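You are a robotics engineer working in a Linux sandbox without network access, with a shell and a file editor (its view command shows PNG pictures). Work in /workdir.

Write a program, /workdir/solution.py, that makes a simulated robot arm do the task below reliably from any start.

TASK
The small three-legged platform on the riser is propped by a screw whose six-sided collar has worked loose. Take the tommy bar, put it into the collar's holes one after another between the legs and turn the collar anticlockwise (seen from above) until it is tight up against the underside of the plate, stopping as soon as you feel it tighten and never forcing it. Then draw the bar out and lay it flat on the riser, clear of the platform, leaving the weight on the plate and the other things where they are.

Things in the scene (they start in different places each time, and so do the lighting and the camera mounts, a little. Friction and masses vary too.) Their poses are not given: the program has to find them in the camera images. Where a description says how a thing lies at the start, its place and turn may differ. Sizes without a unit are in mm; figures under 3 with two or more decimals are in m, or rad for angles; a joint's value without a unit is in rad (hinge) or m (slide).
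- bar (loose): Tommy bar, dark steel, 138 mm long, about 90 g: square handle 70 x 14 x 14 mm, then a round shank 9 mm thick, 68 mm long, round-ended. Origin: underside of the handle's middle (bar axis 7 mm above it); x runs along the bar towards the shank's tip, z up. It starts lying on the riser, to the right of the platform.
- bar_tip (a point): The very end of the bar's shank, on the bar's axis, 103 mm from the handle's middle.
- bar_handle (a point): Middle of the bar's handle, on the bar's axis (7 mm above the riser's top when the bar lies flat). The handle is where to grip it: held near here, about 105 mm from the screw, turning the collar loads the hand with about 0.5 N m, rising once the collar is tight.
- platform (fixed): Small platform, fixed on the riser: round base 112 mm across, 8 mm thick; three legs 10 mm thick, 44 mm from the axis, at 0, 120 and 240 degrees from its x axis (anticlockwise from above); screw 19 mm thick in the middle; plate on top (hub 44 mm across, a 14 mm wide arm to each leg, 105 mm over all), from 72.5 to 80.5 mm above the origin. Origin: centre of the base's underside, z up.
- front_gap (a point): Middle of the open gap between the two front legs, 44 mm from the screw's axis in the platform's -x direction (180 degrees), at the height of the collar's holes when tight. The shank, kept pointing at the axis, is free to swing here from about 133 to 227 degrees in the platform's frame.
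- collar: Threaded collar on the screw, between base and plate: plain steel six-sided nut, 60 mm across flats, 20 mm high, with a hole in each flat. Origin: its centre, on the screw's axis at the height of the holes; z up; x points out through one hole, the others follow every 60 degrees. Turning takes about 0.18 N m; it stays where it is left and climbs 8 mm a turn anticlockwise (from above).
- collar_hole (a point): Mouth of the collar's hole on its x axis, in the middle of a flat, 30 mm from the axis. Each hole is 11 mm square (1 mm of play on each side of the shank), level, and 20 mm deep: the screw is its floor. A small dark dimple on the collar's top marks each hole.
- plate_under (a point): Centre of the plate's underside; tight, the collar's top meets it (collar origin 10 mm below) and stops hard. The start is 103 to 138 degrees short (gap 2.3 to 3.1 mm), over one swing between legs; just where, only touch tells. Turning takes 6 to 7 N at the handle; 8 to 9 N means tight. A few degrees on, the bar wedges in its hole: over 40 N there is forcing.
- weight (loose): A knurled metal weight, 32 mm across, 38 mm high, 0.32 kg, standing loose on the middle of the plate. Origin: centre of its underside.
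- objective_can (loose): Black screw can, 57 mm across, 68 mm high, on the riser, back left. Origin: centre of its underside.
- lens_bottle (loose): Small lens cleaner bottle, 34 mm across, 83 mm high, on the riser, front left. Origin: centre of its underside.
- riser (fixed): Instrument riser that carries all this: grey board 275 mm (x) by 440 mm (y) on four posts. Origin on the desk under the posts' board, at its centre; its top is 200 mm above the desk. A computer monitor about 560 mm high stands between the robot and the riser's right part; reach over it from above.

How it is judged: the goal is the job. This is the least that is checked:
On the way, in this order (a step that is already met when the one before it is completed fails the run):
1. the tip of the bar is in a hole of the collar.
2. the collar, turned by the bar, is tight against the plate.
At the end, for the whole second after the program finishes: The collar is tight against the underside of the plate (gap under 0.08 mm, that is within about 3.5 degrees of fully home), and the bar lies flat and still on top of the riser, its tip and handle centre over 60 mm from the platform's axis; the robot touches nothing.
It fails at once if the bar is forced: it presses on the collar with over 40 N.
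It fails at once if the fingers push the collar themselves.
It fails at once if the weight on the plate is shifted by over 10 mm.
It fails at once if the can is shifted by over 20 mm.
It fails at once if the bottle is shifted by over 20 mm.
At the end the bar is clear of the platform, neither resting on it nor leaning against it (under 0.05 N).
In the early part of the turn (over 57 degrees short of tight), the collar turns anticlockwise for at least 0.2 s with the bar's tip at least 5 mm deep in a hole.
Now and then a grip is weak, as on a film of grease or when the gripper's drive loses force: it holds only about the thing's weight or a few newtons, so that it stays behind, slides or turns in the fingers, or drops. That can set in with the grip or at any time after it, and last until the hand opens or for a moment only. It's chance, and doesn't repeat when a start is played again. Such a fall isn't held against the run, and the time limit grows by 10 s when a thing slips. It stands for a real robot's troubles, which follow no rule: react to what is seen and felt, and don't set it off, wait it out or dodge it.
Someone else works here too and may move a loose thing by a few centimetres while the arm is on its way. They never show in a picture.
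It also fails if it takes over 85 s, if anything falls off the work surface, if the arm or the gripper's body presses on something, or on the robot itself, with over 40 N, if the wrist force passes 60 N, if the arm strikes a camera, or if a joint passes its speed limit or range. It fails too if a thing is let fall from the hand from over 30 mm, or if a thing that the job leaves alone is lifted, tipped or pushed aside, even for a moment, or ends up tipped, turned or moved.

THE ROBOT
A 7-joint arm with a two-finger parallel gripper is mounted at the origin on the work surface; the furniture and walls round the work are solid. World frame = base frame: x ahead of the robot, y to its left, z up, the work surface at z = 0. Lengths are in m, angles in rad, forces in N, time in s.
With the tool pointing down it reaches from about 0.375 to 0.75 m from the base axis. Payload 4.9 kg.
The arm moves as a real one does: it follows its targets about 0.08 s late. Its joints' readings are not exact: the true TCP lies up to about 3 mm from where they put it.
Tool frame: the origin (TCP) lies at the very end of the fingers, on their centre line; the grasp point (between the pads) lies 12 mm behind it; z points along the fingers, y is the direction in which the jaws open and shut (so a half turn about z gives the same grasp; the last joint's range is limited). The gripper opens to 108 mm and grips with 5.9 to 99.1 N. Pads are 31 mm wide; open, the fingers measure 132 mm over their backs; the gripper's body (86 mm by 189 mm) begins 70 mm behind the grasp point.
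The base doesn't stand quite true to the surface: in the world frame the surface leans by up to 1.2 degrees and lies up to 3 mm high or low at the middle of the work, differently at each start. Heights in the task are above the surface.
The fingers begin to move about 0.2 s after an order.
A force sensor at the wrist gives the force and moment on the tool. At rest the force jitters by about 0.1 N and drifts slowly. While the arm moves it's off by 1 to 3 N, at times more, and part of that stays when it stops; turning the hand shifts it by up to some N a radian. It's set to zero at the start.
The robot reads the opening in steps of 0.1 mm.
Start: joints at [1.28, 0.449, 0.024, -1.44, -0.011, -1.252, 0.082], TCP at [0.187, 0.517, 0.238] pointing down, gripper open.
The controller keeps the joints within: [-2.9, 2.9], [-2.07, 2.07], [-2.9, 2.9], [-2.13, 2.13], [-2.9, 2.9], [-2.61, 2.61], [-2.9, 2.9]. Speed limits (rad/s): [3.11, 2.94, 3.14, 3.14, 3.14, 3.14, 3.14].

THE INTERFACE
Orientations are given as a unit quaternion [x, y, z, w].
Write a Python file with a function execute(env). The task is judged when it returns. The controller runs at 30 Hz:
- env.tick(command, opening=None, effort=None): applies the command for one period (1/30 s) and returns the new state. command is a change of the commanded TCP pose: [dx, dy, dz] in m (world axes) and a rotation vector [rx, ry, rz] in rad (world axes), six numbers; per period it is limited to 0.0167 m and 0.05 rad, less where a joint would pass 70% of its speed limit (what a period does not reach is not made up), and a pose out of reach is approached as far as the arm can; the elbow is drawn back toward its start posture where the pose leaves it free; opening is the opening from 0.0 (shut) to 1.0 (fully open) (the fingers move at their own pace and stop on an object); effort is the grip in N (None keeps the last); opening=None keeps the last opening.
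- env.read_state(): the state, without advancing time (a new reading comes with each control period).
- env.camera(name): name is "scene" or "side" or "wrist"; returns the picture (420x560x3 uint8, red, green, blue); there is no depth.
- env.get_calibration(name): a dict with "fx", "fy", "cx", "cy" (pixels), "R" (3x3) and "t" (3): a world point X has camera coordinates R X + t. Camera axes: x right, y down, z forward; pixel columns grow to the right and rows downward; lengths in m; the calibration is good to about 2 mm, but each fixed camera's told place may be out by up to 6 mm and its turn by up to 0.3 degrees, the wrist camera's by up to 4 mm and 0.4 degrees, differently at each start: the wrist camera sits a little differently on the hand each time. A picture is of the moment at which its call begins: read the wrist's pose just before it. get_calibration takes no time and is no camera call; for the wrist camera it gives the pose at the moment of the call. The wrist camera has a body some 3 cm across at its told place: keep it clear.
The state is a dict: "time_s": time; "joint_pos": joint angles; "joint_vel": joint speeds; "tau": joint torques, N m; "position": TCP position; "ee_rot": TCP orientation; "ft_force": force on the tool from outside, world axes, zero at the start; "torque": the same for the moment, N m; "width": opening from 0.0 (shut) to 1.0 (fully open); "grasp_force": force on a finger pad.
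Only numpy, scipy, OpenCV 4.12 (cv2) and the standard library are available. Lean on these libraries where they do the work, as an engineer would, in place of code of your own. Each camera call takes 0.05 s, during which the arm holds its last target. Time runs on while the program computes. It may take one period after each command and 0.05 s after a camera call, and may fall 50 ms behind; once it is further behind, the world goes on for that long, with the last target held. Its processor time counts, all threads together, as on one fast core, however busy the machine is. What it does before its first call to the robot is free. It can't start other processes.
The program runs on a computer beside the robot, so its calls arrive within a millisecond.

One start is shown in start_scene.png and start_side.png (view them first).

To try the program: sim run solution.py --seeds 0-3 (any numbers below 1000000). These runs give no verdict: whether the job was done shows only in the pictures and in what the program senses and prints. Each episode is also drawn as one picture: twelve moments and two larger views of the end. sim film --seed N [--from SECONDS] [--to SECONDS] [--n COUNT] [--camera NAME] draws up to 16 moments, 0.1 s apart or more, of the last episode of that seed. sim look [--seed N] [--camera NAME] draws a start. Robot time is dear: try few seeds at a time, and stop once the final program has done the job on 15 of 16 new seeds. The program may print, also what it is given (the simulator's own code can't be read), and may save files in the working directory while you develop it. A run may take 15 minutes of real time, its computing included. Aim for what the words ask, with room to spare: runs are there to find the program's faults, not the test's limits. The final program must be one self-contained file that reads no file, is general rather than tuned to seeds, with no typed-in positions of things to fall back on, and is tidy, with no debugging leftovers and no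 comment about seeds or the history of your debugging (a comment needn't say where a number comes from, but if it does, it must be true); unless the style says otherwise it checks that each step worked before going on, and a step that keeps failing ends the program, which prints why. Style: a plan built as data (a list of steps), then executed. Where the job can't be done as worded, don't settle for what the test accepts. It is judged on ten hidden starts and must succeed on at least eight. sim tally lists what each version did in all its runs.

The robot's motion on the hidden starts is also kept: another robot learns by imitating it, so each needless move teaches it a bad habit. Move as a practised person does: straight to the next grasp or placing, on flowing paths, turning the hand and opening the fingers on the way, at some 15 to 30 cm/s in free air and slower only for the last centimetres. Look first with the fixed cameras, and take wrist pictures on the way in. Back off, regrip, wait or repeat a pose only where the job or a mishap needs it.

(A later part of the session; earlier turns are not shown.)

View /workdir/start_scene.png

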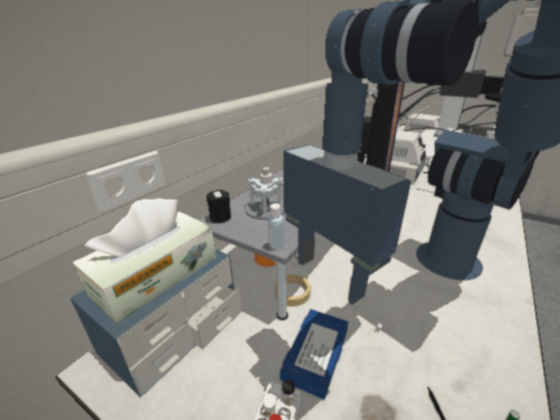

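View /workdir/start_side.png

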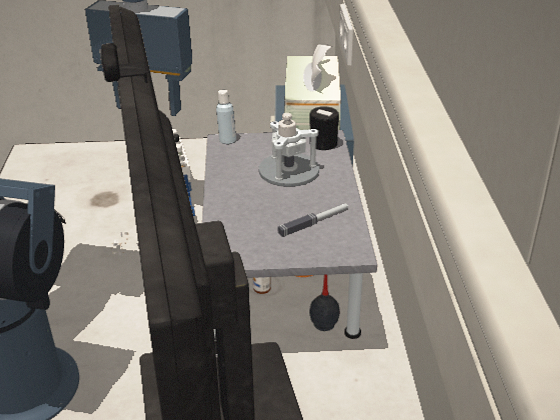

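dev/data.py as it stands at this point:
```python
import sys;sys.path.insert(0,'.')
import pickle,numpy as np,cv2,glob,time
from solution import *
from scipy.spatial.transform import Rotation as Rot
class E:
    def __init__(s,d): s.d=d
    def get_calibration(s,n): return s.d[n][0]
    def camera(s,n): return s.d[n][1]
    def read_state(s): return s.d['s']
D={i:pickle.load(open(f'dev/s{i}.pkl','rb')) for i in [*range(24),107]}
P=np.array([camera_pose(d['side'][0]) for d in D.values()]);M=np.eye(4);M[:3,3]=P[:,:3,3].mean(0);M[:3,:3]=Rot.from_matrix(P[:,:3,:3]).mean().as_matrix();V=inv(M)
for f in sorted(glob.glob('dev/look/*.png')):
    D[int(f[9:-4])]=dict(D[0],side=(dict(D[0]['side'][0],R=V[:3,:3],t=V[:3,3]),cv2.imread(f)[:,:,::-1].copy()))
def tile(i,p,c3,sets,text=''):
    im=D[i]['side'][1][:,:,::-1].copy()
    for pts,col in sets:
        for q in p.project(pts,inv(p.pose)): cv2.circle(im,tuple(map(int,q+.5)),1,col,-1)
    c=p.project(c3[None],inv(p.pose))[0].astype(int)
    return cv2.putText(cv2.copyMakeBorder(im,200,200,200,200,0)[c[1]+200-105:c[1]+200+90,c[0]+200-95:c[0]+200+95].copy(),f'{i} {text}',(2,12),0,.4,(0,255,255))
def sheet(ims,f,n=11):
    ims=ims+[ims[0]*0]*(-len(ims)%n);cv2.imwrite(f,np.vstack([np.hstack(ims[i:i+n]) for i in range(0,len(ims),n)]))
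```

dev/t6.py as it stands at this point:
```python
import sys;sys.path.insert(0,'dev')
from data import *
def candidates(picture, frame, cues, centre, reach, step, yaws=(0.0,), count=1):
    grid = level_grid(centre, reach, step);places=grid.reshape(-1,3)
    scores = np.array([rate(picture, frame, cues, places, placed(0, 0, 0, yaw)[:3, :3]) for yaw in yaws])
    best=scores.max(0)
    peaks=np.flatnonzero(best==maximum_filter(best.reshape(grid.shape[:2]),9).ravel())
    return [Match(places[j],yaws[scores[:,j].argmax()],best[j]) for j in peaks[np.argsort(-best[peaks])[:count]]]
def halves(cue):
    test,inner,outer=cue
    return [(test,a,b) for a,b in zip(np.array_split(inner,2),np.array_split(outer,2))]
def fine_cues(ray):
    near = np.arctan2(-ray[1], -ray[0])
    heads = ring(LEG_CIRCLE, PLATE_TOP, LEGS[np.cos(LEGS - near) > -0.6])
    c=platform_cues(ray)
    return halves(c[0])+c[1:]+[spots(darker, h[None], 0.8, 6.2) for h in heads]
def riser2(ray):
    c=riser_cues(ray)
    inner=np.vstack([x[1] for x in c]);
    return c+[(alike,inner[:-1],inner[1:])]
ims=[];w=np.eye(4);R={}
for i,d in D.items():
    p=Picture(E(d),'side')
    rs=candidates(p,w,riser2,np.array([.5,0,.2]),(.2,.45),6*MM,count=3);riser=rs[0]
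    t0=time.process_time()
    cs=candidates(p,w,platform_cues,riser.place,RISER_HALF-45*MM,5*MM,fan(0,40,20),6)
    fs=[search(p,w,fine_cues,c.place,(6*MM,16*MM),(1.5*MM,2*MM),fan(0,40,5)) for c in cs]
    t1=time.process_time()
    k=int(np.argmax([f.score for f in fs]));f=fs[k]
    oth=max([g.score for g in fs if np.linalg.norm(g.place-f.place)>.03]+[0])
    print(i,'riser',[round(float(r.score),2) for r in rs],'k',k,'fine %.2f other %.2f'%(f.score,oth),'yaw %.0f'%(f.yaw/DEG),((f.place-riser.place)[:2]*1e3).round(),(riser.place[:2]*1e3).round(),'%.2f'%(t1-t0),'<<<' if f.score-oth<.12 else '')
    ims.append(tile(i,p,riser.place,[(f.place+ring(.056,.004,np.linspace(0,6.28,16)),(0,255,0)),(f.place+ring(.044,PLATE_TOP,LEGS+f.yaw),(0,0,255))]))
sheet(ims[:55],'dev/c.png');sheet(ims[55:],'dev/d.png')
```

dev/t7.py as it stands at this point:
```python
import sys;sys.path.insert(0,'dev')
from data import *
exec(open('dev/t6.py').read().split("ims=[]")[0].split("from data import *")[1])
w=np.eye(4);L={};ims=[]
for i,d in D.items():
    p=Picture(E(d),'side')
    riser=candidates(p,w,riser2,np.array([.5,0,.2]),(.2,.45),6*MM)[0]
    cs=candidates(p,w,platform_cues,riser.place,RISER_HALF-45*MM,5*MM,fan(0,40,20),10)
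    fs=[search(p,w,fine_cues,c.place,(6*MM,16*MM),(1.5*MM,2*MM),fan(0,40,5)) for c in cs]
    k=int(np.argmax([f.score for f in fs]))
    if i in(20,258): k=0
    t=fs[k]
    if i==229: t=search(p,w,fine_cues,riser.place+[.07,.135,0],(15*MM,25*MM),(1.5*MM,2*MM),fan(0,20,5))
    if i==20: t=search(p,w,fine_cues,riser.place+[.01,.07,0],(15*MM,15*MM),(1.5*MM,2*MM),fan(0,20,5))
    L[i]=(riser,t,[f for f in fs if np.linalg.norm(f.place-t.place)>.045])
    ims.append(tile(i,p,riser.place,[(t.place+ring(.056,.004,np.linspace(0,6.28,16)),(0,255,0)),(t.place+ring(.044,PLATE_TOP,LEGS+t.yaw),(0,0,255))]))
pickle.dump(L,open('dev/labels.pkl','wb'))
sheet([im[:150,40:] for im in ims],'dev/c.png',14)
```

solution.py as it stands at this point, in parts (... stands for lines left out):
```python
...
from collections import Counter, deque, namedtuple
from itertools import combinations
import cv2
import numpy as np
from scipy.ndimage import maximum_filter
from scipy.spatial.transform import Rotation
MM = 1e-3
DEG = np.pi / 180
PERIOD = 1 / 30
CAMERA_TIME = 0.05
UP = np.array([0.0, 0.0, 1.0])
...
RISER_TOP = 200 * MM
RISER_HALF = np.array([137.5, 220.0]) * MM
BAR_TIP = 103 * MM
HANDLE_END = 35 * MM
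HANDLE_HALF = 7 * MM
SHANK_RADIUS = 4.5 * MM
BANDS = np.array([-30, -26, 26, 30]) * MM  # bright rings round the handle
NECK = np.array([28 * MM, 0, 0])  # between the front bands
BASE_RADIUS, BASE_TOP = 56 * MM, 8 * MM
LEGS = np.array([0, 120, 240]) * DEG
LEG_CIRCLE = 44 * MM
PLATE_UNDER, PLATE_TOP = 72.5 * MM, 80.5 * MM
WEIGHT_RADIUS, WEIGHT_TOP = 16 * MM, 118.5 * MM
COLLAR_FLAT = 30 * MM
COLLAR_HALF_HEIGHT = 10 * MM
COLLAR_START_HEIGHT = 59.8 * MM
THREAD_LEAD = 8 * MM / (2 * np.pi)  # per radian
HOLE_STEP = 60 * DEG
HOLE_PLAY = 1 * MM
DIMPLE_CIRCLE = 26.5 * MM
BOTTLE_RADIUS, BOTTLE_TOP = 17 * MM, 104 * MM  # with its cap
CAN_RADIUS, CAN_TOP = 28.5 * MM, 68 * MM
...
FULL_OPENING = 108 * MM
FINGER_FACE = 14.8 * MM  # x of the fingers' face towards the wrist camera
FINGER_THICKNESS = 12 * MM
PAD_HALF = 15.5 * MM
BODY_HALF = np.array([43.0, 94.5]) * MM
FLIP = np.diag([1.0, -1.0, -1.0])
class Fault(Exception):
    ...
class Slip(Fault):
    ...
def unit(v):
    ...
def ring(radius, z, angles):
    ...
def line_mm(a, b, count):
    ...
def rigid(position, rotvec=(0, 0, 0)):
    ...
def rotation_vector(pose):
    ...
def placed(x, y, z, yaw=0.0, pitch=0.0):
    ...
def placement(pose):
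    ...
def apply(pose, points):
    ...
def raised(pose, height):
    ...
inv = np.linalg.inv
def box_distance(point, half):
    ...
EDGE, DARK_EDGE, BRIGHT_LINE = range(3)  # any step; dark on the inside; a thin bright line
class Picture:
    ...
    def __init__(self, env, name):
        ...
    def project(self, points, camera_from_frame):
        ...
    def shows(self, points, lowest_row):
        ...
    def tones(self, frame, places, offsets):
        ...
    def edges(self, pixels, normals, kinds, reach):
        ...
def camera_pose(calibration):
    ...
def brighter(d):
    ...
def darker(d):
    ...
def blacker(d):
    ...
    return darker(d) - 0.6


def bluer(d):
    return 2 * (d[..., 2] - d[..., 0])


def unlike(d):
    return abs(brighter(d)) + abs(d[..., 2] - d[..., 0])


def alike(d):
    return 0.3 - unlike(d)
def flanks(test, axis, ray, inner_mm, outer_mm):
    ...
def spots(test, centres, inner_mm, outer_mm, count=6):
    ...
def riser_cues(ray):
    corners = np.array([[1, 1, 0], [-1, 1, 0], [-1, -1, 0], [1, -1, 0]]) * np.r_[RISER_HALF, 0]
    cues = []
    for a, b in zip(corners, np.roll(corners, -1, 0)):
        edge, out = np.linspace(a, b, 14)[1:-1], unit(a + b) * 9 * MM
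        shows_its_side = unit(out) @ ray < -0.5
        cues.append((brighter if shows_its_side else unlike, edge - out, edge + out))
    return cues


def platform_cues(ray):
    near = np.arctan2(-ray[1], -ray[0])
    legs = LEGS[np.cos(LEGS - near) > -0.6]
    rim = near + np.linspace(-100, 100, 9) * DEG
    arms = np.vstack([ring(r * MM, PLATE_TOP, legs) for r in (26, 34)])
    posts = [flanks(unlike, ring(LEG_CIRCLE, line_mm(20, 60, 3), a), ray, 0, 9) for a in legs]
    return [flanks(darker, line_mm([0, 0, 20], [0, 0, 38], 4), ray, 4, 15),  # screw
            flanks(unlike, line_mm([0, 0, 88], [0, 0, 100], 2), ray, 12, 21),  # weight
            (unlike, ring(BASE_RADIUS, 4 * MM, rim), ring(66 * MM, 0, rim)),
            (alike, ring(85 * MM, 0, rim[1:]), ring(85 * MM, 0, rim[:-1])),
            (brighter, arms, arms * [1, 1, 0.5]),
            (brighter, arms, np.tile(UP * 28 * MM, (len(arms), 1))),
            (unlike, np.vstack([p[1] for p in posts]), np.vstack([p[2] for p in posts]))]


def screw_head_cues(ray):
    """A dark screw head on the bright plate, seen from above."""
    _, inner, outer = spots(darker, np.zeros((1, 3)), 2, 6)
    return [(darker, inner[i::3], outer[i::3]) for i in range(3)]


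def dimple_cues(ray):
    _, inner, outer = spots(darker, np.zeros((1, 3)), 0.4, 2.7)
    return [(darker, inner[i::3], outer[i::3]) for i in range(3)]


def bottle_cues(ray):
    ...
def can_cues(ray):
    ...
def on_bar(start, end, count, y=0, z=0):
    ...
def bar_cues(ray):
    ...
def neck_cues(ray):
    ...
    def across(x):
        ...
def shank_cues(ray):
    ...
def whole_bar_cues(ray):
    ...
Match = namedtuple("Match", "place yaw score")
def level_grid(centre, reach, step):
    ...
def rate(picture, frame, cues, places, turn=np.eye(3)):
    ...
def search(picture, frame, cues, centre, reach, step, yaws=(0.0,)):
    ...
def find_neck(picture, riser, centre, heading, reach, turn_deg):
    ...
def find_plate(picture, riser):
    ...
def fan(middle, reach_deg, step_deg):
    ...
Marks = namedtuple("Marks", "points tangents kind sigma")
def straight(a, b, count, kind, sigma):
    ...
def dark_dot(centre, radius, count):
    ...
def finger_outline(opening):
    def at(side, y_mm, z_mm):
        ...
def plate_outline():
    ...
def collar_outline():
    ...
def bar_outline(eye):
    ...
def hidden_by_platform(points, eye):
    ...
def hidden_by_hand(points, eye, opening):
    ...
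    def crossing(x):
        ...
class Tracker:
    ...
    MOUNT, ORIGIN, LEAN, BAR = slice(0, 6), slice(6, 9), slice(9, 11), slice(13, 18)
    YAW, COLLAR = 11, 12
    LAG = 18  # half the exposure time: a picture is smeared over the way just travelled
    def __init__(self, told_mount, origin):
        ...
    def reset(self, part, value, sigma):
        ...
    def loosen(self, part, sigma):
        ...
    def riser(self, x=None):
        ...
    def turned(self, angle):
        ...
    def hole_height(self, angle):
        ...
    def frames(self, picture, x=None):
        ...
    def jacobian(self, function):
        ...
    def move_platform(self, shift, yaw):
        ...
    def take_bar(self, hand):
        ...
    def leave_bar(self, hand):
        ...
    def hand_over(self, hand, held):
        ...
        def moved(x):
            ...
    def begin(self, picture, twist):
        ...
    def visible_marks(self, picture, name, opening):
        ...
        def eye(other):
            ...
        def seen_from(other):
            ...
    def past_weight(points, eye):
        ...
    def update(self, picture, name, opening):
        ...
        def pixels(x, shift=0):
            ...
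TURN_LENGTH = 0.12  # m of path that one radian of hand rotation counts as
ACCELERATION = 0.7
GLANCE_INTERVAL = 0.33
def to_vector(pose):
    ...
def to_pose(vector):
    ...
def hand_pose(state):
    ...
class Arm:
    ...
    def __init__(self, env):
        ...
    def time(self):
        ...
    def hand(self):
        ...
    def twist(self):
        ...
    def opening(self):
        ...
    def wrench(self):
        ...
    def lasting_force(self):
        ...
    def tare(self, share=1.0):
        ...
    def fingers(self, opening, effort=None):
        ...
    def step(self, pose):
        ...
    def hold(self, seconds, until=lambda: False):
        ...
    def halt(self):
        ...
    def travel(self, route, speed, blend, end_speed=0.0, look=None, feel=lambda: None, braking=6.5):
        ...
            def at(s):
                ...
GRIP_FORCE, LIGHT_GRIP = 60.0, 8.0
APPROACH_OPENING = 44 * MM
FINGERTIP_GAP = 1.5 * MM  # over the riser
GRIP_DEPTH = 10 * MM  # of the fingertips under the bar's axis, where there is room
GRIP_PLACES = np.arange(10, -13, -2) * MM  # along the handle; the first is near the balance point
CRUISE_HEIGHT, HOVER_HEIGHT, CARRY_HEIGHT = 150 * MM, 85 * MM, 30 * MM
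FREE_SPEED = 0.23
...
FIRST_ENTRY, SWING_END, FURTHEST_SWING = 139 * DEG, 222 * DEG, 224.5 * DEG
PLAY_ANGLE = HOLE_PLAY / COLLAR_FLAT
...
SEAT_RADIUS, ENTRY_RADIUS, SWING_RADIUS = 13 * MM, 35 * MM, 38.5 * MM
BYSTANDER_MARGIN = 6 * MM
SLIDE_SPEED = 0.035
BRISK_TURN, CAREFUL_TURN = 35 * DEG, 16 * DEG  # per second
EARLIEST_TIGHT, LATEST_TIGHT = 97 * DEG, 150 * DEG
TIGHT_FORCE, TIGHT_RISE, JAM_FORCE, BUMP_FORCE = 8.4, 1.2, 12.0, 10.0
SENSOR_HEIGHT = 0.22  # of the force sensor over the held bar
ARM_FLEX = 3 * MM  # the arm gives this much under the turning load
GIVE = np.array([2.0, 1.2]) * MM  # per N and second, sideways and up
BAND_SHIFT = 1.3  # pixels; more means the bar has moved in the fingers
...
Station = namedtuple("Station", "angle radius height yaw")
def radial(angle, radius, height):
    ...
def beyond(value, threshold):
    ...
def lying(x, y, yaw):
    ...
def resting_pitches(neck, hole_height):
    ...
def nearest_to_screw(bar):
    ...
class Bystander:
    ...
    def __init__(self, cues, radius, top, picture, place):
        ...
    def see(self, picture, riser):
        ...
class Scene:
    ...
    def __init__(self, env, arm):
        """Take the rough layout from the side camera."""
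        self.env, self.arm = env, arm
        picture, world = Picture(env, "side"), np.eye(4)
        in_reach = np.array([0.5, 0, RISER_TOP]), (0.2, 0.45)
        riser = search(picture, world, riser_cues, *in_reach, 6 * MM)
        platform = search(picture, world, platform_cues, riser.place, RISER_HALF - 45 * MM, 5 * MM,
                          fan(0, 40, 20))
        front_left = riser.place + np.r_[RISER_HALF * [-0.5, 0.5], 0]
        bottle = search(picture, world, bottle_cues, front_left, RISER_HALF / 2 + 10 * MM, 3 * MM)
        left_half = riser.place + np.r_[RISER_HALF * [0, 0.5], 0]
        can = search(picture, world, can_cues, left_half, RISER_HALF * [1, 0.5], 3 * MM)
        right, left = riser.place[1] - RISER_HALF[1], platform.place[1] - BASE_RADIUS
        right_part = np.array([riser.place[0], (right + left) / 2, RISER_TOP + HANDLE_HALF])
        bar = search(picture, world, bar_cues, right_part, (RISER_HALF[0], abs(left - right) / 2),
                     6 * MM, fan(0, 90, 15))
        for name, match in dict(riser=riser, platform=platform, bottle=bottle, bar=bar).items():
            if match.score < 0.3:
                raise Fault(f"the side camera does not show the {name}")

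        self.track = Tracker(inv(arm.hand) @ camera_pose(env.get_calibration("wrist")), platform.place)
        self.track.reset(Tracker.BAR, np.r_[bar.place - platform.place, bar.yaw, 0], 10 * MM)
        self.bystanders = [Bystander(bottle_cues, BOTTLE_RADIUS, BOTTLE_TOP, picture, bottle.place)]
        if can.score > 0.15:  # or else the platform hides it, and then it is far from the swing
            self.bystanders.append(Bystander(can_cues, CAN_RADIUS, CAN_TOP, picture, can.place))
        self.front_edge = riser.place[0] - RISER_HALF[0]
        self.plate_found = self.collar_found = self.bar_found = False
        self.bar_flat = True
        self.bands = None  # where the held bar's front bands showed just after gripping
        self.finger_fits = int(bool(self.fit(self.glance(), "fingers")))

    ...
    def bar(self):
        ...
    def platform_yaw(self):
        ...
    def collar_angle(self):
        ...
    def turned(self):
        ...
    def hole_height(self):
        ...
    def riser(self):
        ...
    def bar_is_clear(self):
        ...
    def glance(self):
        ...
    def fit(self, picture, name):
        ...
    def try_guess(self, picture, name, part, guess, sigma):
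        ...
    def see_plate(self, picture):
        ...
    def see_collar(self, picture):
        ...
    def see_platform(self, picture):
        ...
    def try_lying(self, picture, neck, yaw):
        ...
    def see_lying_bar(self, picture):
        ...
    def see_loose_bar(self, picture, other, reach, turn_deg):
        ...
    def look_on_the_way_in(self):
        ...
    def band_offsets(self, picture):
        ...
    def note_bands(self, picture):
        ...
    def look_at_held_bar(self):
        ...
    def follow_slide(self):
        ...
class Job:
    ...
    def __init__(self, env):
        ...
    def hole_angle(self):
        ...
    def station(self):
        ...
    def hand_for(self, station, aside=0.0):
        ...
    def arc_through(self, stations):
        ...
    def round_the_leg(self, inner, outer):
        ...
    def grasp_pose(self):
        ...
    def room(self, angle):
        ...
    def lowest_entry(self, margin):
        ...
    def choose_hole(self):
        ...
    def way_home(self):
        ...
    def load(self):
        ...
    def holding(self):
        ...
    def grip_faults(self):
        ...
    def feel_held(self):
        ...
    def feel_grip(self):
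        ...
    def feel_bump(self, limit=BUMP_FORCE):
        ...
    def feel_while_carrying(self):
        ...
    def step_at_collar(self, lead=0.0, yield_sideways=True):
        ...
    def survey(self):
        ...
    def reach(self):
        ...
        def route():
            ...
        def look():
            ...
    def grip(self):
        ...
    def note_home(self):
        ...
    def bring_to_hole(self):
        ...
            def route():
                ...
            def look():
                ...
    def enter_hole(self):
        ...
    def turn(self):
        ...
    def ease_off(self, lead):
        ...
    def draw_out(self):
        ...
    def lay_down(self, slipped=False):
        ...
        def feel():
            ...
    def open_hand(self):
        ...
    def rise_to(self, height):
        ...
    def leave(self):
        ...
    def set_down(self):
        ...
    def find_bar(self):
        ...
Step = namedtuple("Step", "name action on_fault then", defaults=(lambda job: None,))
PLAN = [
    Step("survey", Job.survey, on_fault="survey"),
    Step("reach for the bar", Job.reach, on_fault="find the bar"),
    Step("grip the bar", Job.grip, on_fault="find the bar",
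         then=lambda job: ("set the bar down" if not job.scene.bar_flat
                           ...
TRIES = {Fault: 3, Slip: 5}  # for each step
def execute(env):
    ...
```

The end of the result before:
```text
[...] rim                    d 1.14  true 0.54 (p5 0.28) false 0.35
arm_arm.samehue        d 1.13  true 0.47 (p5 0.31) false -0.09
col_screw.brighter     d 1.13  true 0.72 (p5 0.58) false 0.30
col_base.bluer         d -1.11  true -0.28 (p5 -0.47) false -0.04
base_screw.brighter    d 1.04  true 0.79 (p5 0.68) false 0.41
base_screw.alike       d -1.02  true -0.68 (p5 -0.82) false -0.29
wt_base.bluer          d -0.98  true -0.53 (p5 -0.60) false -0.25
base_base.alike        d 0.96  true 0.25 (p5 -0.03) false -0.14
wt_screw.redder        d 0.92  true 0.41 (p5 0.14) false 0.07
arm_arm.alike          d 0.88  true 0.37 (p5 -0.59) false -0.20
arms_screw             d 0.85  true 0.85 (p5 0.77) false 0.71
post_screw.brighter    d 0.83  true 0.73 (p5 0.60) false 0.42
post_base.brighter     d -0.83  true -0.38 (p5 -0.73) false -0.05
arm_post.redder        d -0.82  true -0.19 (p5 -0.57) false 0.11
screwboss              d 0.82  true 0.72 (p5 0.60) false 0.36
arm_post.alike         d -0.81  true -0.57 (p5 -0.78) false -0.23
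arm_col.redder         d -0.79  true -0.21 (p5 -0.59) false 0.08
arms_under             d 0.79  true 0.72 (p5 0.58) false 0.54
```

```bash
cd /workdir && cat > dev/t9.py <<'E'
import sys;sys.path.insert(0,'dev')
from data import *
exec(open('dev/t6.py').read().split("ims=[]")[0].split("from data import *")[1])
L=pickle.load(open('dev/labels.pkl','rb'));w=np.eye(4)
def redder(d): return 4*(d[...,0]-d[...,1])
def same_hue(d): return .25-3*(abs(d[...,0]-d[...,1])+abs(d[...,1]-d[...,2]))
def cues2(ray):
    near = np.arctan2(-ray[1], -ray[0])
    legs = LEGS[np.argsort(-np.cos(LEGS - near))[:2]]
    rim, front = near + np.linspace(-100, 100, 7) * DEG, near + np.linspace(-35, 35, 4) * DEG
    arms = ring(np.array([26, 26, 34, 34]) * MM, PLATE_TOP, np.tile(legs, 2))
    posts = ring(LEG_CIRCLE, np.array([20, 20, 55, 55]) * MM, np.tile(legs, 2))
    base = ring(40 * MM, BASE_TOP, np.r_[legs - 35 * DEG, legs + 35 * DEG])
    screw = ring(9 * MM, line_mm(20, 28, 4), near)
    collar, weight = ring(COLLAR_FLAT, 54 * MM, front), ring(WEIGHT_RADIUS, 92 * MM, front)
    return [(darker, screw, base), (darker, screw, collar), (darker, screw, ring(14 * MM, 10 * MM, front)),
            (brighter, arms, posts), (brighter, arms, collar), (bluer, arms, weight),
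            (redder, weight, base), (redder, collar, base),
            (same_hue, base, np.roll(base, 1, 0)), (same_hue, arms, arms[::-1]),
            flanks(unlike, line_mm([0, 0, 88], [0, 0, 100], 2), ray, 12, 21),
            (unlike, ring(BASE_RADIUS, 4 * MM, rim), ring(66 * MM, 0, rim)),
            (alike, ring(85 * MM, 0, rim[1:]), ring(85 * MM, 0, rim[:-1]))]
if __name__=='__main__':
  out=[]
  for i,d in D.items():
    p=Picture(E(d),'side');riser,t,_=L[i]
    t0=time.process_time()
    cs=candidates(p,w,cues2,np.array([.5,0,.2]),(.2,.45),(3*MM,5*MM),fan(0,30,15),4)
    t1=time.process_time()
    oth=max(g.score for g in cs if np.linalg.norm(g.place-cs[0].place)>.04)
    r=search(p,w,riser_cues,cs[0].place,RISER_HALF-50*MM,6*MM)
    out.append((cs[0].score-oth,i,'%.2f %.2f'%(cs[0].score,oth),((cs[0].place-t.place)[:2]*1e3).round(),round(t1-t0,2),((r.place-riser.place)[:2]*1e3).round(),round(float(r.score),2)))
  for o in sorted(out)[:20]: print(*o)
  print('far',[o[1:] for o in out if abs(o[3]).max()>15 or abs(o[5]).max()>15]);print(np.median([o[0] for o in out]))
E
python3 dev/t9.py
```

```text
0.017628014 11 0.46 0.44 [ 1. 11.] 0.24 [-3. -9.] 0.5
0.028323352 16 0.40 0.37 [ 26. 202.] 0.26 [3. 9.] 0.55
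0.031007439 229 0.35 0.31 [-44. -65.] 0.24 [3. 1.] 0.48
0.04749781 226 0.45 0.40 [ 2. -3.] 0.24 [-7. -7.] 0.58
0.051469207 273 0.42 0.37 [3. 9.] 0.26 [3. 1.] 0.62
0.059963137 12 0.37 0.31 [-1.  1.] 0.26 [-0.  0.] 0.6
0.066000015 276 0.40 0.34 [4. 7.] 0.22 [12.  1.] 0.55
0.08483958 260 0.50 0.41 [-0. -0.] 0.25 [ 3. -5.] 0.62
0.086007684 250 0.45 0.36 [ 2. -1.] 0.25 [-0. -6.] 0.57
0.10457286 252 0.46 0.36 [6. 3.] 0.24 [-0. 10.] 0.53
0.104614556 248 0.52 0.41 [4. 1.] 0.25 [-6.  0.] 0.65
0.118852735 206 0.53 0.41 [ 3. 20.] 0.23 [-0. -6.] 0.42
0.11940375 211 0.50 0.38 [-1.  6.] 0.24 [-0. -2.] 0.38
0.12020311 227 0.46 0.34 [-2. -2.] 0.26 [-9. 78.] 0.47
0.12036896 270 0.49 0.37 [-3.  8.] 0.24 [ 3. -3.] 0.58
0.12597755 23 0.50 0.37 [ 3. -3.] 0.23 [-0. -4.] 0.63
0.12932032 224 0.46 0.33 [-4. 12.] 0.23 [-9.  2.] 0.55
0.13271174 264 0.43 0.30 [4. 2.] 0.22 [-0. -1.] 0.52
0.13950571 279 0.48 0.34 [ 3. -1.] 0.24 [ 6. -3.] 0.55
0.14118278 9 0.50 0.36 [2. 7.] 0.26 [ 3. -1.] 0.58
far [(16, '0.40 0.37', array([ 26., 202.]), 0.26, array([3., 9.]), 0.55), (20, '0.46 0.30', array([  4., -23.]), 0.27, array([-0., -2.]), 0.58), (206, '0.53 0.41', array([ 3., 20.]), 0.23, array([-0., -6.]), 0.42), (221, '0.57 0.38', array([4., 2.]), 0.24, array([-0., 76.]), 0.47), (227, '0.46 0.34', array([-2., -2.]), 0.26, array([-9., 78.]), 0.47), (229, '0.35 0.31', array([-44., -65.]), 0.24, array([3., 1.]), 0.48), (240, '0.48 0.31', array([-2., 19.]), 0.25, array([-0., -3.]), 0.6)]
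0.22667968
```

```bash
cd /workdir && cat > dev/t10.py <<'E'
import sys;sys.path.insert(0,'dev')
from t9 import *
np.set_printoptions(precision=2,suppress=True,linewidth=200)
def ev(p,m):
    R=placed(0,0,0,m.yaw)[:3,:3];ray=unit(m.place-p.pose[:3,3])@R
    return np.array([rate(p,w,lambda r:[c],m.place[None],R)[0] for c in cues2(ray)])
for i in (11,16,226,273,12,276,260,250,252,248,229,211,227):
    p=Picture(E(D[i]),'side');riser,t,_=L[i]
    m=search(p,w,cues2,t.place,(9*MM,20*MM),(3*MM,5*MM),fan(0,30,15))
    cs=candidates(p,w,cues2,np.array([.5,0,.2]),(.2,.45),(3*MM,5*MM),fan(0,30,15),4)
    f=[c for c in cs if np.linalg.norm(c.place-t.place)>.045][0]
    print(i,'T',ev(p,m),round(m.yaw/DEG));print('   F',ev(p,f),((f.place-riser.place)*1e3).round())
E
python3 dev/t10.py
```

```text
11 T [0.58 0.65 0.5  0.66 0.69 0.38 0.65 0.41 0.49 0.53 0.4  0.44 0.54] 0
   F [0.77 0.55 0.36 0.6  0.68 0.83 0.83 0.44 0.49 0.22 0.33 0.39 0.23] [ 81. 162.   0.]
16 T [ 0.86  0.8   0.74  0.78  0.78  0.51  0.45 -0.17  0.5   0.48  0.68  0.48  0.25] 0
   F [0.9  0.31 0.92 0.65 0.9  0.4  0.54 0.1  0.12 0.29 0.18 0.42 0.31] [ 90. 179.   0.]
226 T [0.82 0.8  0.79 0.78 0.74 0.63 0.39 0.03 0.51 0.48 0.68 0.6  0.44] 15
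   F [0.89 0.33 0.58 0.42 0.72 0.86 0.85 0.21 0.33 0.08 0.28 0.31 0.34] [ 42. 169.   0.]
273 T [ 0.81  0.79  0.73  0.83  0.77  0.47  0.39 -0.05  0.47  0.54  0.69  0.48  0.59] 15
   F [0.88 0.25 0.25 0.44 0.84 0.59 0.57 0.16 0.44 0.23 0.22 0.55 0.2 ] [ 87. 154.   0.]
12 T [ 0.87  0.82  0.83  0.82  0.79  0.55  0.4  -0.33  0.53  0.55  0.73  0.57  0.58] 0
   F [ 0.84  0.73  0.84  0.19  0.34  0.04  0.31  0.18  0.53  0.53  0.37  0.07 -0.05] [  -9. -142.    0.]
276 T [ 0.83  0.79  0.76  0.69  0.66  0.42  0.48 -0.01  0.41  0.28  0.49  0.52  0.58] -15
   F [0.72 0.4  0.25 0.78 0.89 0.52 0.51 0.19 0.15 0.33 0.17 0.46 0.1 ] [ 99. 170.   0.]
260 T [0.86 0.76 0.75 0.8  0.79 0.5  0.43 0.18 0.54 0.54 0.66 0.55 0.58] 0
   F [0.88 0.63 0.16 0.46 0.81 0.73 0.76 0.4  0.45 0.44 0.19 0.51 0.14] [ 96. 167.   0.]
250 T [0.79 0.72 0.64 0.81 0.81 0.58 0.54 0.08 0.52 0.51 0.66 0.4  0.59] 0
   F [ 0.68  0.51 -0.04  0.4   0.79  0.69  0.72  0.35  0.13  0.43  0.26  0.58  0.01] [ 87. 154.   0.]
252 T [0.81 0.7  0.66 0.74 0.81 0.52 0.45 0.14 0.49 0.55 0.73 0.52 0.58] 0
   F [ 0.78  0.39  0.82  0.53  0.49  0.84  0.83  0.17  0.41  0.5   0.26  0.46 -0.07] [ 57. 158.   0.]
248 T [0.81 0.78 0.77 0.78 0.79 0.47 0.54 0.28 0.51 0.53 0.63 0.58 0.58] 0
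   F [0.9  0.88 0.4  0.32 0.28 0.59 0.67 0.24 0.38 0.44 0.16 0.58 0.27] [ 78. 172.   0.]
229 T [ 0.39  0.66 -0.01  0.79  0.67  0.23  0.49  0.18  0.45  0.44  0.43  0.29  0.09] 15
   F [ 0.78  0.84  0.38  0.47  0.25  0.11 -0.01  0.11  0.48  0.49  0.52  0.43  0.58] [18. 45.  0.]
211 T [0.65 0.75 0.76 0.58 0.38 0.4  0.61 0.4  0.51 0.54 0.73 0.33 0.58] 0
   F [0.6  0.18 0.44 0.37 0.87 0.83 0.8  0.13 0.46 0.53 0.27 0.21 0.34] [ 72. 149.   0.]
227 T [0.79 0.71 0.68 0.67 0.67 0.44 0.53 0.16 0.53 0.53 0.63 0.36 0.58] 0
   F [ 0.75  0.24 -0.05  0.24  0.71  0.83  0.83  0.27  0.51  0.36  0.19  0.4   0.38] [ 69. 141.   0.]
```

```bash
cd /workdir && python3 - <<'E'
s=open('dev/t9.py').read()
s=s.replace("(redder, weight, base), (redder, collar, base),","(redder, weight, base), (same_hue, weight - UP * 6 * MM, weight + UP * 7 * MM),")
open('dev/t9.py','w').write(s)
E
python3 dev/t9.py
```

```text
0.01801011 229 0.35 0.33 [-44. -65.] 0.23 [3. 1.] 0.48
0.045026004 11 0.46 0.41 [ 1. 11.] 0.23 [-3. -9.] 0.5
0.045488477 211 0.51 0.47 [-1.  6.] 0.25 [-0. -2.] 0.38
0.09448609 206 0.53 0.43 [ 6. 15.] 0.23 [-21.   1.] 0.43
0.096205145 279 0.49 0.39 [ 3. -1.] 0.25 [ 6. -3.] 0.55
0.098214746 20 0.46 0.36 [  4. -23.] 0.21 [-0. -2.] 0.58
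0.10959506 271 0.48 0.37 [-1. 12.] 0.22 [9. 0.] 0.38
0.11038929 23 0.50 0.39 [ 3. -3.] 0.23 [-0. -4.] 0.63
0.1207307 226 0.55 0.43 [ 2. -3.] 0.22 [-7. -7.] 0.58
0.13044944 215 0.53 0.40 [ 0. -0.] 0.25 [-9.  1.] 0.53
0.14058268 238 0.56 0.41 [1. 1.] 0.23 [-6.  2.] 0.55
0.14932701 274 0.55 0.40 [0. 2.] 0.23 [-0. -2.] 0.54
0.1510303 258 0.51 0.36 [ 7. 10.] 0.23 [  6. -13.] 0.51
0.15191793 257 0.53 0.38 [ 2. -4.] 0.23 [ 3. -8.] 0.48
0.15461484 107 0.52 0.36 [-4.  8.] 0.24 [-0.  5.] 0.61
0.16110235 207 0.60 0.44 [1. 4.] 0.25 [ 3. -1.] 0.53
0.16226971 272 0.59 0.43 [1. 3.] 0.24 [ 3. -2.] 0.43
0.16288546 248 0.58 0.42 [4. 1.] 0.23 [-6.  0.] 0.65
0.17763227 7 0.55 0.37 [2. 1.] 0.22 [-0. -3.] 0.61
0.17773607 251 0.61 0.43 [-1. -1.] 0.25 [-0.  2.] 0.66
far [(20, '0.46 0.36', array([  4., -23.]), 0.21, array([-0., -2.]), 0.58), (206, '0.53 0.43', array([ 6., 15.]), 0.23, array([-21.,   1.]), 0.43), (229, '0.35 0.33', array([-44., -65.]), 0.23, array([3., 1.]), 0.48)]
0.21902472
```

```bash
cd /workdir && cp solution.py dev/v3.py && python3 - <<'E'
s=open('solution.py').read()
def rep(a,b,n=1):
    global s
    assert s.count(a)==n,(a,s.count(a))
    s=s.replace(a,b)
a=s.index("def platform_cues(");b=s.index("def screw_head_cues(")
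s=s[:a]+'''def platform_cues(ray):
    """A dark screw, a bright plate over duller steel, and a weight warmer in colour than both."""
    near = np.arctan2(-ray[1], -ray[0])
    legs = LEGS[np.argsort(-np.cos(LEGS - near))[:2]]
    rim, front = near + np.linspace(-100, 100, 7) * DEG, near + np.linspace(-35, 35, 4) * DEG
    arms = ring(np.repeat([26, 34], 2) * MM, PLATE_TOP, np.tile(legs, 2))
    posts = ring(LEG_CIRCLE, np.repeat([20, 55], 2) * MM, np.tile(legs, 2))
    base = ring(40 * MM, BASE_TOP, np.r_[legs - 35 * DEG, legs + 35 * DEG])
    screw, boss = ring(9 * MM, line_mm(20, 28, 4), near), ring(14 * MM, 10 * MM, front)
    collar, weight = ring(COLLAR_FLAT, 54 * MM, front), ring(WEIGHT_RADIUS, 92 * MM, front)
    return [(darker, screw, base), (darker, screw, collar), (darker, screw, boss),
            (brighter, arms, posts), (brighter, arms, collar),
            (bluer, arms, weight), (redder, weight, base),
            (same_hue, weight - UP * 6 * MM, weight + UP * 7 * MM),
            (same_hue, base, np.roll(base, 1, 0)), (same_hue, arms, arms[::-1]),
            flanks(unlike, line_mm([0, 0, 88], [0, 0, 100], 2), ray, 12, 21),
            (unlike, ring(BASE_RADIUS, 4 * MM, rim), ring(66 * MM, 0, rim)),
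            (alike, ring(85 * MM, 0, rim[1:]), ring(85 * MM, 0, rim[:-1]))]


'''+s[b:]
rep('''def unlike(d):''','''def redder(d):
    return 4 * (d[..., 0] - d[..., 1])


def same_hue(d):
    return 0.25 - 3 * (abs(d[..., 0] - d[..., 1]) + abs(d[..., 1] - d[..., 2]))


def unlike(d):''')
rep('''edge - out, edge + out))
    return cues
''','''edge - out, edge + out))
    inside = np.vstack([inner for _, inner, _ in cues])
    return cues + [(same_hue, inside, np.roll(inside, len(inside) // 2, 0))]
''')
a=s.index("        in_reach = ");b=s.index("        for name, match in dict(")
s=s[:a]+'''        in_reach = np.array([0.5, 0, RISER_TOP]), (0.2, 0.45)
        platform = search(picture, world, platform_cues, *in_reach, (3 * MM, 5 * MM), fan(0, 30, 15))
        riser = search(picture, world, riser_cues, platform.place, RISER_HALF - 40 * MM, 4 * MM)
        can = search(picture, world, can_cues, riser.place, RISER_HALF - 20 * MM, 3 * MM)
        front_left = riser.place + np.r_[RISER_HALF * [-0.5, 0.5], 0]
        bottle = search(picture, world, bottle_cues, front_left, RISER_HALF / 2 + 10 * MM, 3 * MM)
        right, left = riser.place[1] - RISER_HALF[1], platform.place[1] - BASE_RADIUS
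        right_part = np.array([riser.place[0], (right + left) / 2, RISER_TOP + HANDLE_HALF])
        bar = search(picture, world, bar_cues, right_part, (RISER_HALF[0], abs(left - right) / 2),
                     6 * MM, fan(0, 90, 15))
'''+s[b:]
open('solution.py','w').write(s)
E
cat > dev/t11.py <<'E'
import sys;sys.path.insert(0,'dev')
from data import *
import solution as S
L=pickle.load(open('dev/labels.pkl','rb'));ims=[];se=S.search;rows=[]
for i,d in D.items():
    M={}
    def s2(*a,**k):
        m=se(*a,**k);M[a[2].__name__[:-5]]=m;return m
    S.search=s2;e=E(d);t0=time.process_time()
    try: sc=Scene(e,Arm(e))
    except Fault as f: print(i,f)
    dt=time.process_time()-t0
    p=Picture(e,'side');c=np.linspace(0,6.28,12);o=M['platform'].place;yaw=L[i][1].yaw
    bar=placed(*M['bar'].place,M['bar'].yaw)
    rc=M['riser'].place+np.array([[1,1,0],[1,-1,0],[-1,1,0],[-1,-1,0]])*np.r_[RISER_HALF,0]
    sets=[(o+ring(.056,.004,c),(0,255,0)),(apply(bar,on_bar(-35,103,6)),(0,0,255)),(M['bottle'].place+ring(.017,0,c),(255,0,255)),(rc,(255,0,0))]
    if M['can'].score>.15: sets.append((M['can'].place+ring(.0285,0,c),(0,255,255)))
    ims.append(tile(i,p,L[i][0].place,sets))
    w=apply(inv(bar),o);room=box_distance(w-np.array([10,0,-12,-24])[:,None]*MM*[1,0,0],BODY_HALF)*1e3-16
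    A=np.arange(139,225);free=np.full(len(A),1e3)
    for n,r in(('bottle',.017),('can',.0285)):
        if n=='can' and M[n].score<.15: continue
        q=M[n].place-o;al,ac=q@ring(1,0,A*DEG+yaw).T,q@ring(1,0,A*DEG+yaw+np.pi/2).T
        for lo,hi,h in((.081,.177,.007),(.0905,.147,.019)):
            free=np.minimum(free,(np.hypot(np.maximum(abs(al-(lo+hi)/2)-(hi-lo)/2,0),np.maximum(abs(ac)-h,0))-r)*1e3)
    f=lambda m:(A[free>m][[0,-1]].tolist(),int((free>m).sum())) if (free>m).any() else None
    rows.append([M[k].score for k in('riser','platform','bottle','bar')]+[dt])
    if room[0]<10 or (free>6).sum()<68 or abs(M['riser'].place-L[i][0].place).max()>.02: print(i,'grasp room',room.round(),'free',f(6),f(1),'riser',((M['riser'].place-L[i][0].place)*1e3).round(),'can',((M['can'].place-o)*1e3).round(),'%.2f'%M['can'].score)
print(np.min(rows,0),np.median(rows,0))
sheet(ims[:55],'dev/c.png');sheet(ims[55:],'dev/d.png')
E
python3 dev/t11.py
```

View /workdir/dev/c.png

View /workdir/dev/d.png

```text
12 grasp room [-2.  8. 20. 31.] free ([144, 224], 81) ([142, 224], 83) riser [2. 0. 0.] can [ 55. 146.   0.] 0.59
20 grasp room [103. 110. 119. 128.] free ([163, 224], 62) ([161, 224], 64) riser [2. 0. 0.] can [ 73. 106.   0.] 0.44
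107 grasp room [-6. -6. -5.  3.] free ([139, 224], 86) ([139, 224], 86) riser [2. 3. 0.] can [ 49. 165.   0.] 0.63
205 grasp room [ 71.  81.  93. 104.] free ([147, 224], 78) ([145, 224], 80) riser [-2. 37.  0.] can [ 90. 127.   0.] 0.64
208 grasp room [ 2.  3. 10. 19.] free ([139, 224], 86) ([139, 224], 86) riser [-8. -2.  0.] can [ 87. 189.   0.] 0.77
209 grasp room [69. 71. 74. 79.] free ([166, 224], 59) ([164, 224], 61) riser [-2. -4.  0.] can [102.  92.   0.] 0.44
210 grasp room [-4.  4. 15. 26.] free ([139, 224], 86) ([139, 224], 86) riser [ 1. -2.  0.] can [ 51. 174.   0.] 0.55
211 grasp room [34. 39. 47. 56.] free ([139, 224], 86) ([139, 224], 86) riser [  6. -64.   0.] can [71. 99.  0.] 0.22
232 grasp room [144. 152. 162. 173.] free ([168, 224], 57) ([165, 224], 60) riser [-5. -2.  0.] can [48. 90.  0.] 0.24
242 grasp room [101. 107. 115. 124.] free ([160, 224], 65) ([158, 224], 67) riser [-1. -8.  0.] can [58. 93.  0.] 0.37
258 grasp room [104. 109. 116. 123.] free ([158, 224], 67) ([156, 224], 69) riser [ 2. -7.  0.] can [79. 77.  0.] 0.50
264 grasp room [143. 143. 144. 146.] free ([164, 224], 61) ([161, 224], 64) riser [ 6. -2.  0.] can [ 83. 113.   0.] 0.31
268 grasp room [ 78.  85.  95. 105.] free ([175, 224], 50) ([172, 224], 53) riser [-2.  0.  0.] can [-108.   55.    0.] 0.72
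275 grasp room [151. 154. 159. 164.] free ([139, 143], 5) ([139, 224], 10) riser [ 3. -4.  0.] can [-115.  -27.    0.] 0.62
[0.34105483 0.34715119 0.34412849 0.39562008 0.24856346] [0.50960404 0.58183688 0.53024399 0.68023026 0.28990596]
```

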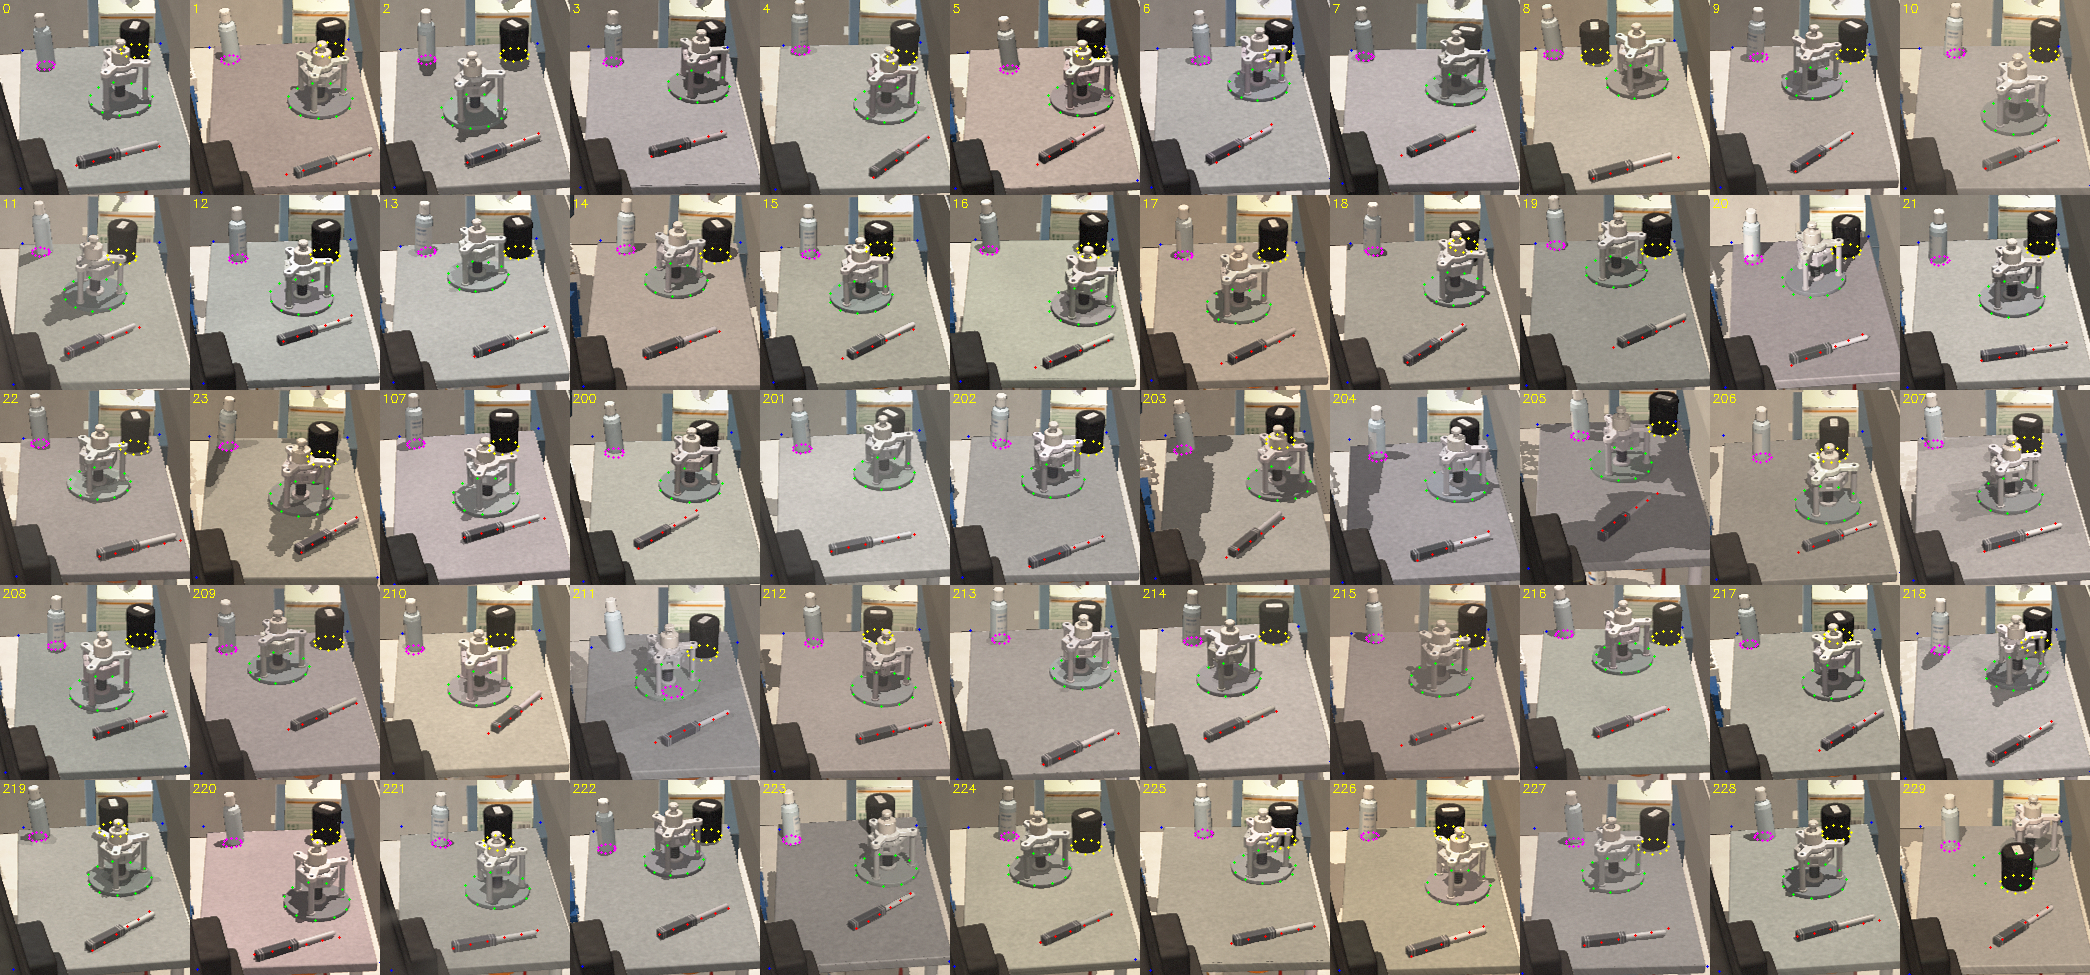

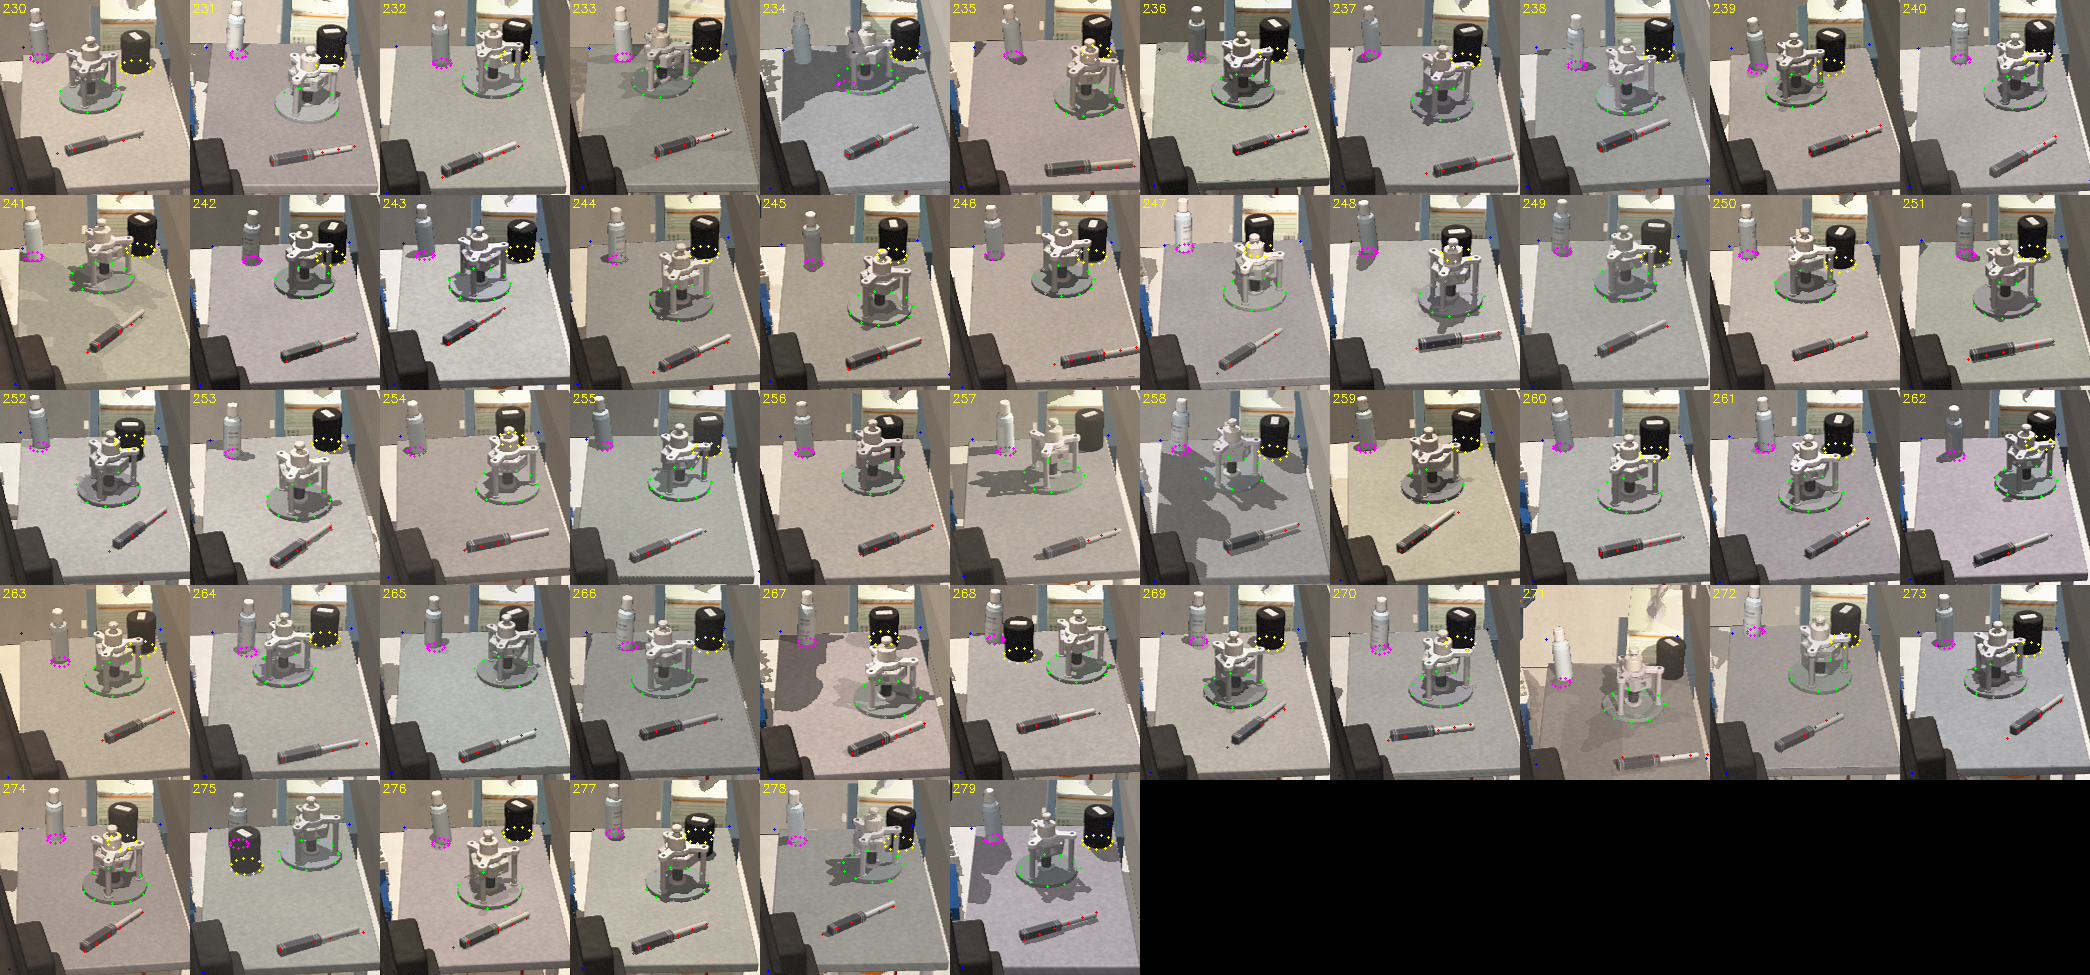

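```bash
cd /workdir && cat > dev/t12.py <<'E'
import sys;sys.path.insert(0,'dev')
from data import *
import solution as S
L=pickle.load(open('dev/labels.pkl','rb'));se=S.search;R=[]
for i,d in D.items():
    if i in(211,229,205,234,275): continue
    M={}
    def s2(*a,**k):
        m=se(*a,**k);M[a[2].__name__[:-5]]=m;return m
    S.search=s2;e=E(d);Scene(e,Arm(e));r=M['riser'].place;p=Picture(e,'side')
    b=se(p,np.eye(4),shank_cues,apply(placed(*M['bar'].place,M['bar'].yaw),NECK),(15*MM,9*MM),1.5*MM,fan(M['bar'].yaw,15,3))
    h=b.place-ring(NECK[0],0,b.yaw)
    R.append(np.r_[(M['platform'].place-r)[:2],L[i][1].yaw,(h-r)[:2],b.yaw,(M['bottle'].place-r)[:2]])
R=np.array(R);np.save('dev/lay.npy',R);np.set_printoptions(precision=0,suppress=True,linewidth=200)
print(np.percentile(R*[1e3,1e3,57.3,1e3,1e3,57.3,1e3,1e3],[0,5,25,50,75,95,100],axis=0));np.set_printoptions(precision=2);print(np.corrcoef(R.T))
g=np.random.default_rng(0);N=20000;pl=R[g.integers(len(R),size=N),:3];b=R[g.integers(len(R),size=N),3:6]
b[:,:2]+=ring(g.uniform(.015,.032,N)*(g.random(N)<.4),0,g.uniform(0,6.3,N))[:,:2]
d=pl[:,:2]-b[:,:2];al=d[:,0]*np.cos(b[:,2])+d[:,1]*np.sin(b[:,2]);ac=-d[:,0]*np.sin(b[:,2])+d[:,1]*np.cos(b[:,2])
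ok=np.hypot(np.maximum(abs(al-.034)-.069,0),ac)>.08;al,ac=al[ok],ac[ok]
room=lambda p:box_distance(np.c_[al-p*MM,ac],BODY_HALF)-.016
for p in(10,2,-12,-26): print(p,(room(p)<.003).mean())
print('either',((room(-26)<.003)&(room(88)<.003)).mean(), 'along of blocked',np.percentile(al[room(-26)<.003]*1e3,[5,25,50,75,95]),np.percentile(ac[room(-26)<.003]*1e3,[5,25,50,75,95]))
E
python3 dev/t12.py
```

```text
[[ -15.  -56.  -20.  -41. -233.    6. -114.   38.]
 [  -3.  -28.  -10.  -26. -191.   12. -111.  140.]
 [  12.   -1.   -5.  -10. -170.   24.  -99.  155.]
 [  29.   28.    5.    5. -156.   33.  -90.  173.]
 [  45.   56.   10.   22. -135.   39.  -69.  185.]
 [  65.   80.   15.   44. -114.   48.  -54.  200.]
 [  69.  100.   20.   53. -103.   54.  -48.  224.]]
[[ 1.   -0.13 -0.06 -0.   -0.31 -0.14  0.02 -0.07]
 [-0.13  1.    0.1  -0.09  0.33  0.17 -0.07  0.24]
 [-0.06  0.1   1.    0.07  0.07  0.02  0.   -0.14]
 [-0.   -0.09  0.07  1.   -0.    0.09 -0.01 -0.17]
 [-0.31  0.33  0.07 -0.    1.    0.26 -0.13  0.16]
 [-0.14  0.17  0.02  0.09  0.26  1.   -0.14  0.16]
 [ 0.02 -0.07  0.   -0.01 -0.13 -0.14  1.   -0.21]
 [-0.07  0.24 -0.14 -0.17  0.16  0.16 -0.21  1.  ]]
10 0.030040816326530613
2 0.018993197278911564
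-12 0.007782312925170068
-26 0.0024489795918367346
either 0.0009795918367346938 along of blocked [ 8.55 21.04 28.25 29.42 34.31] [ 83.25  90.6   98.21 102.87 110.77]
```

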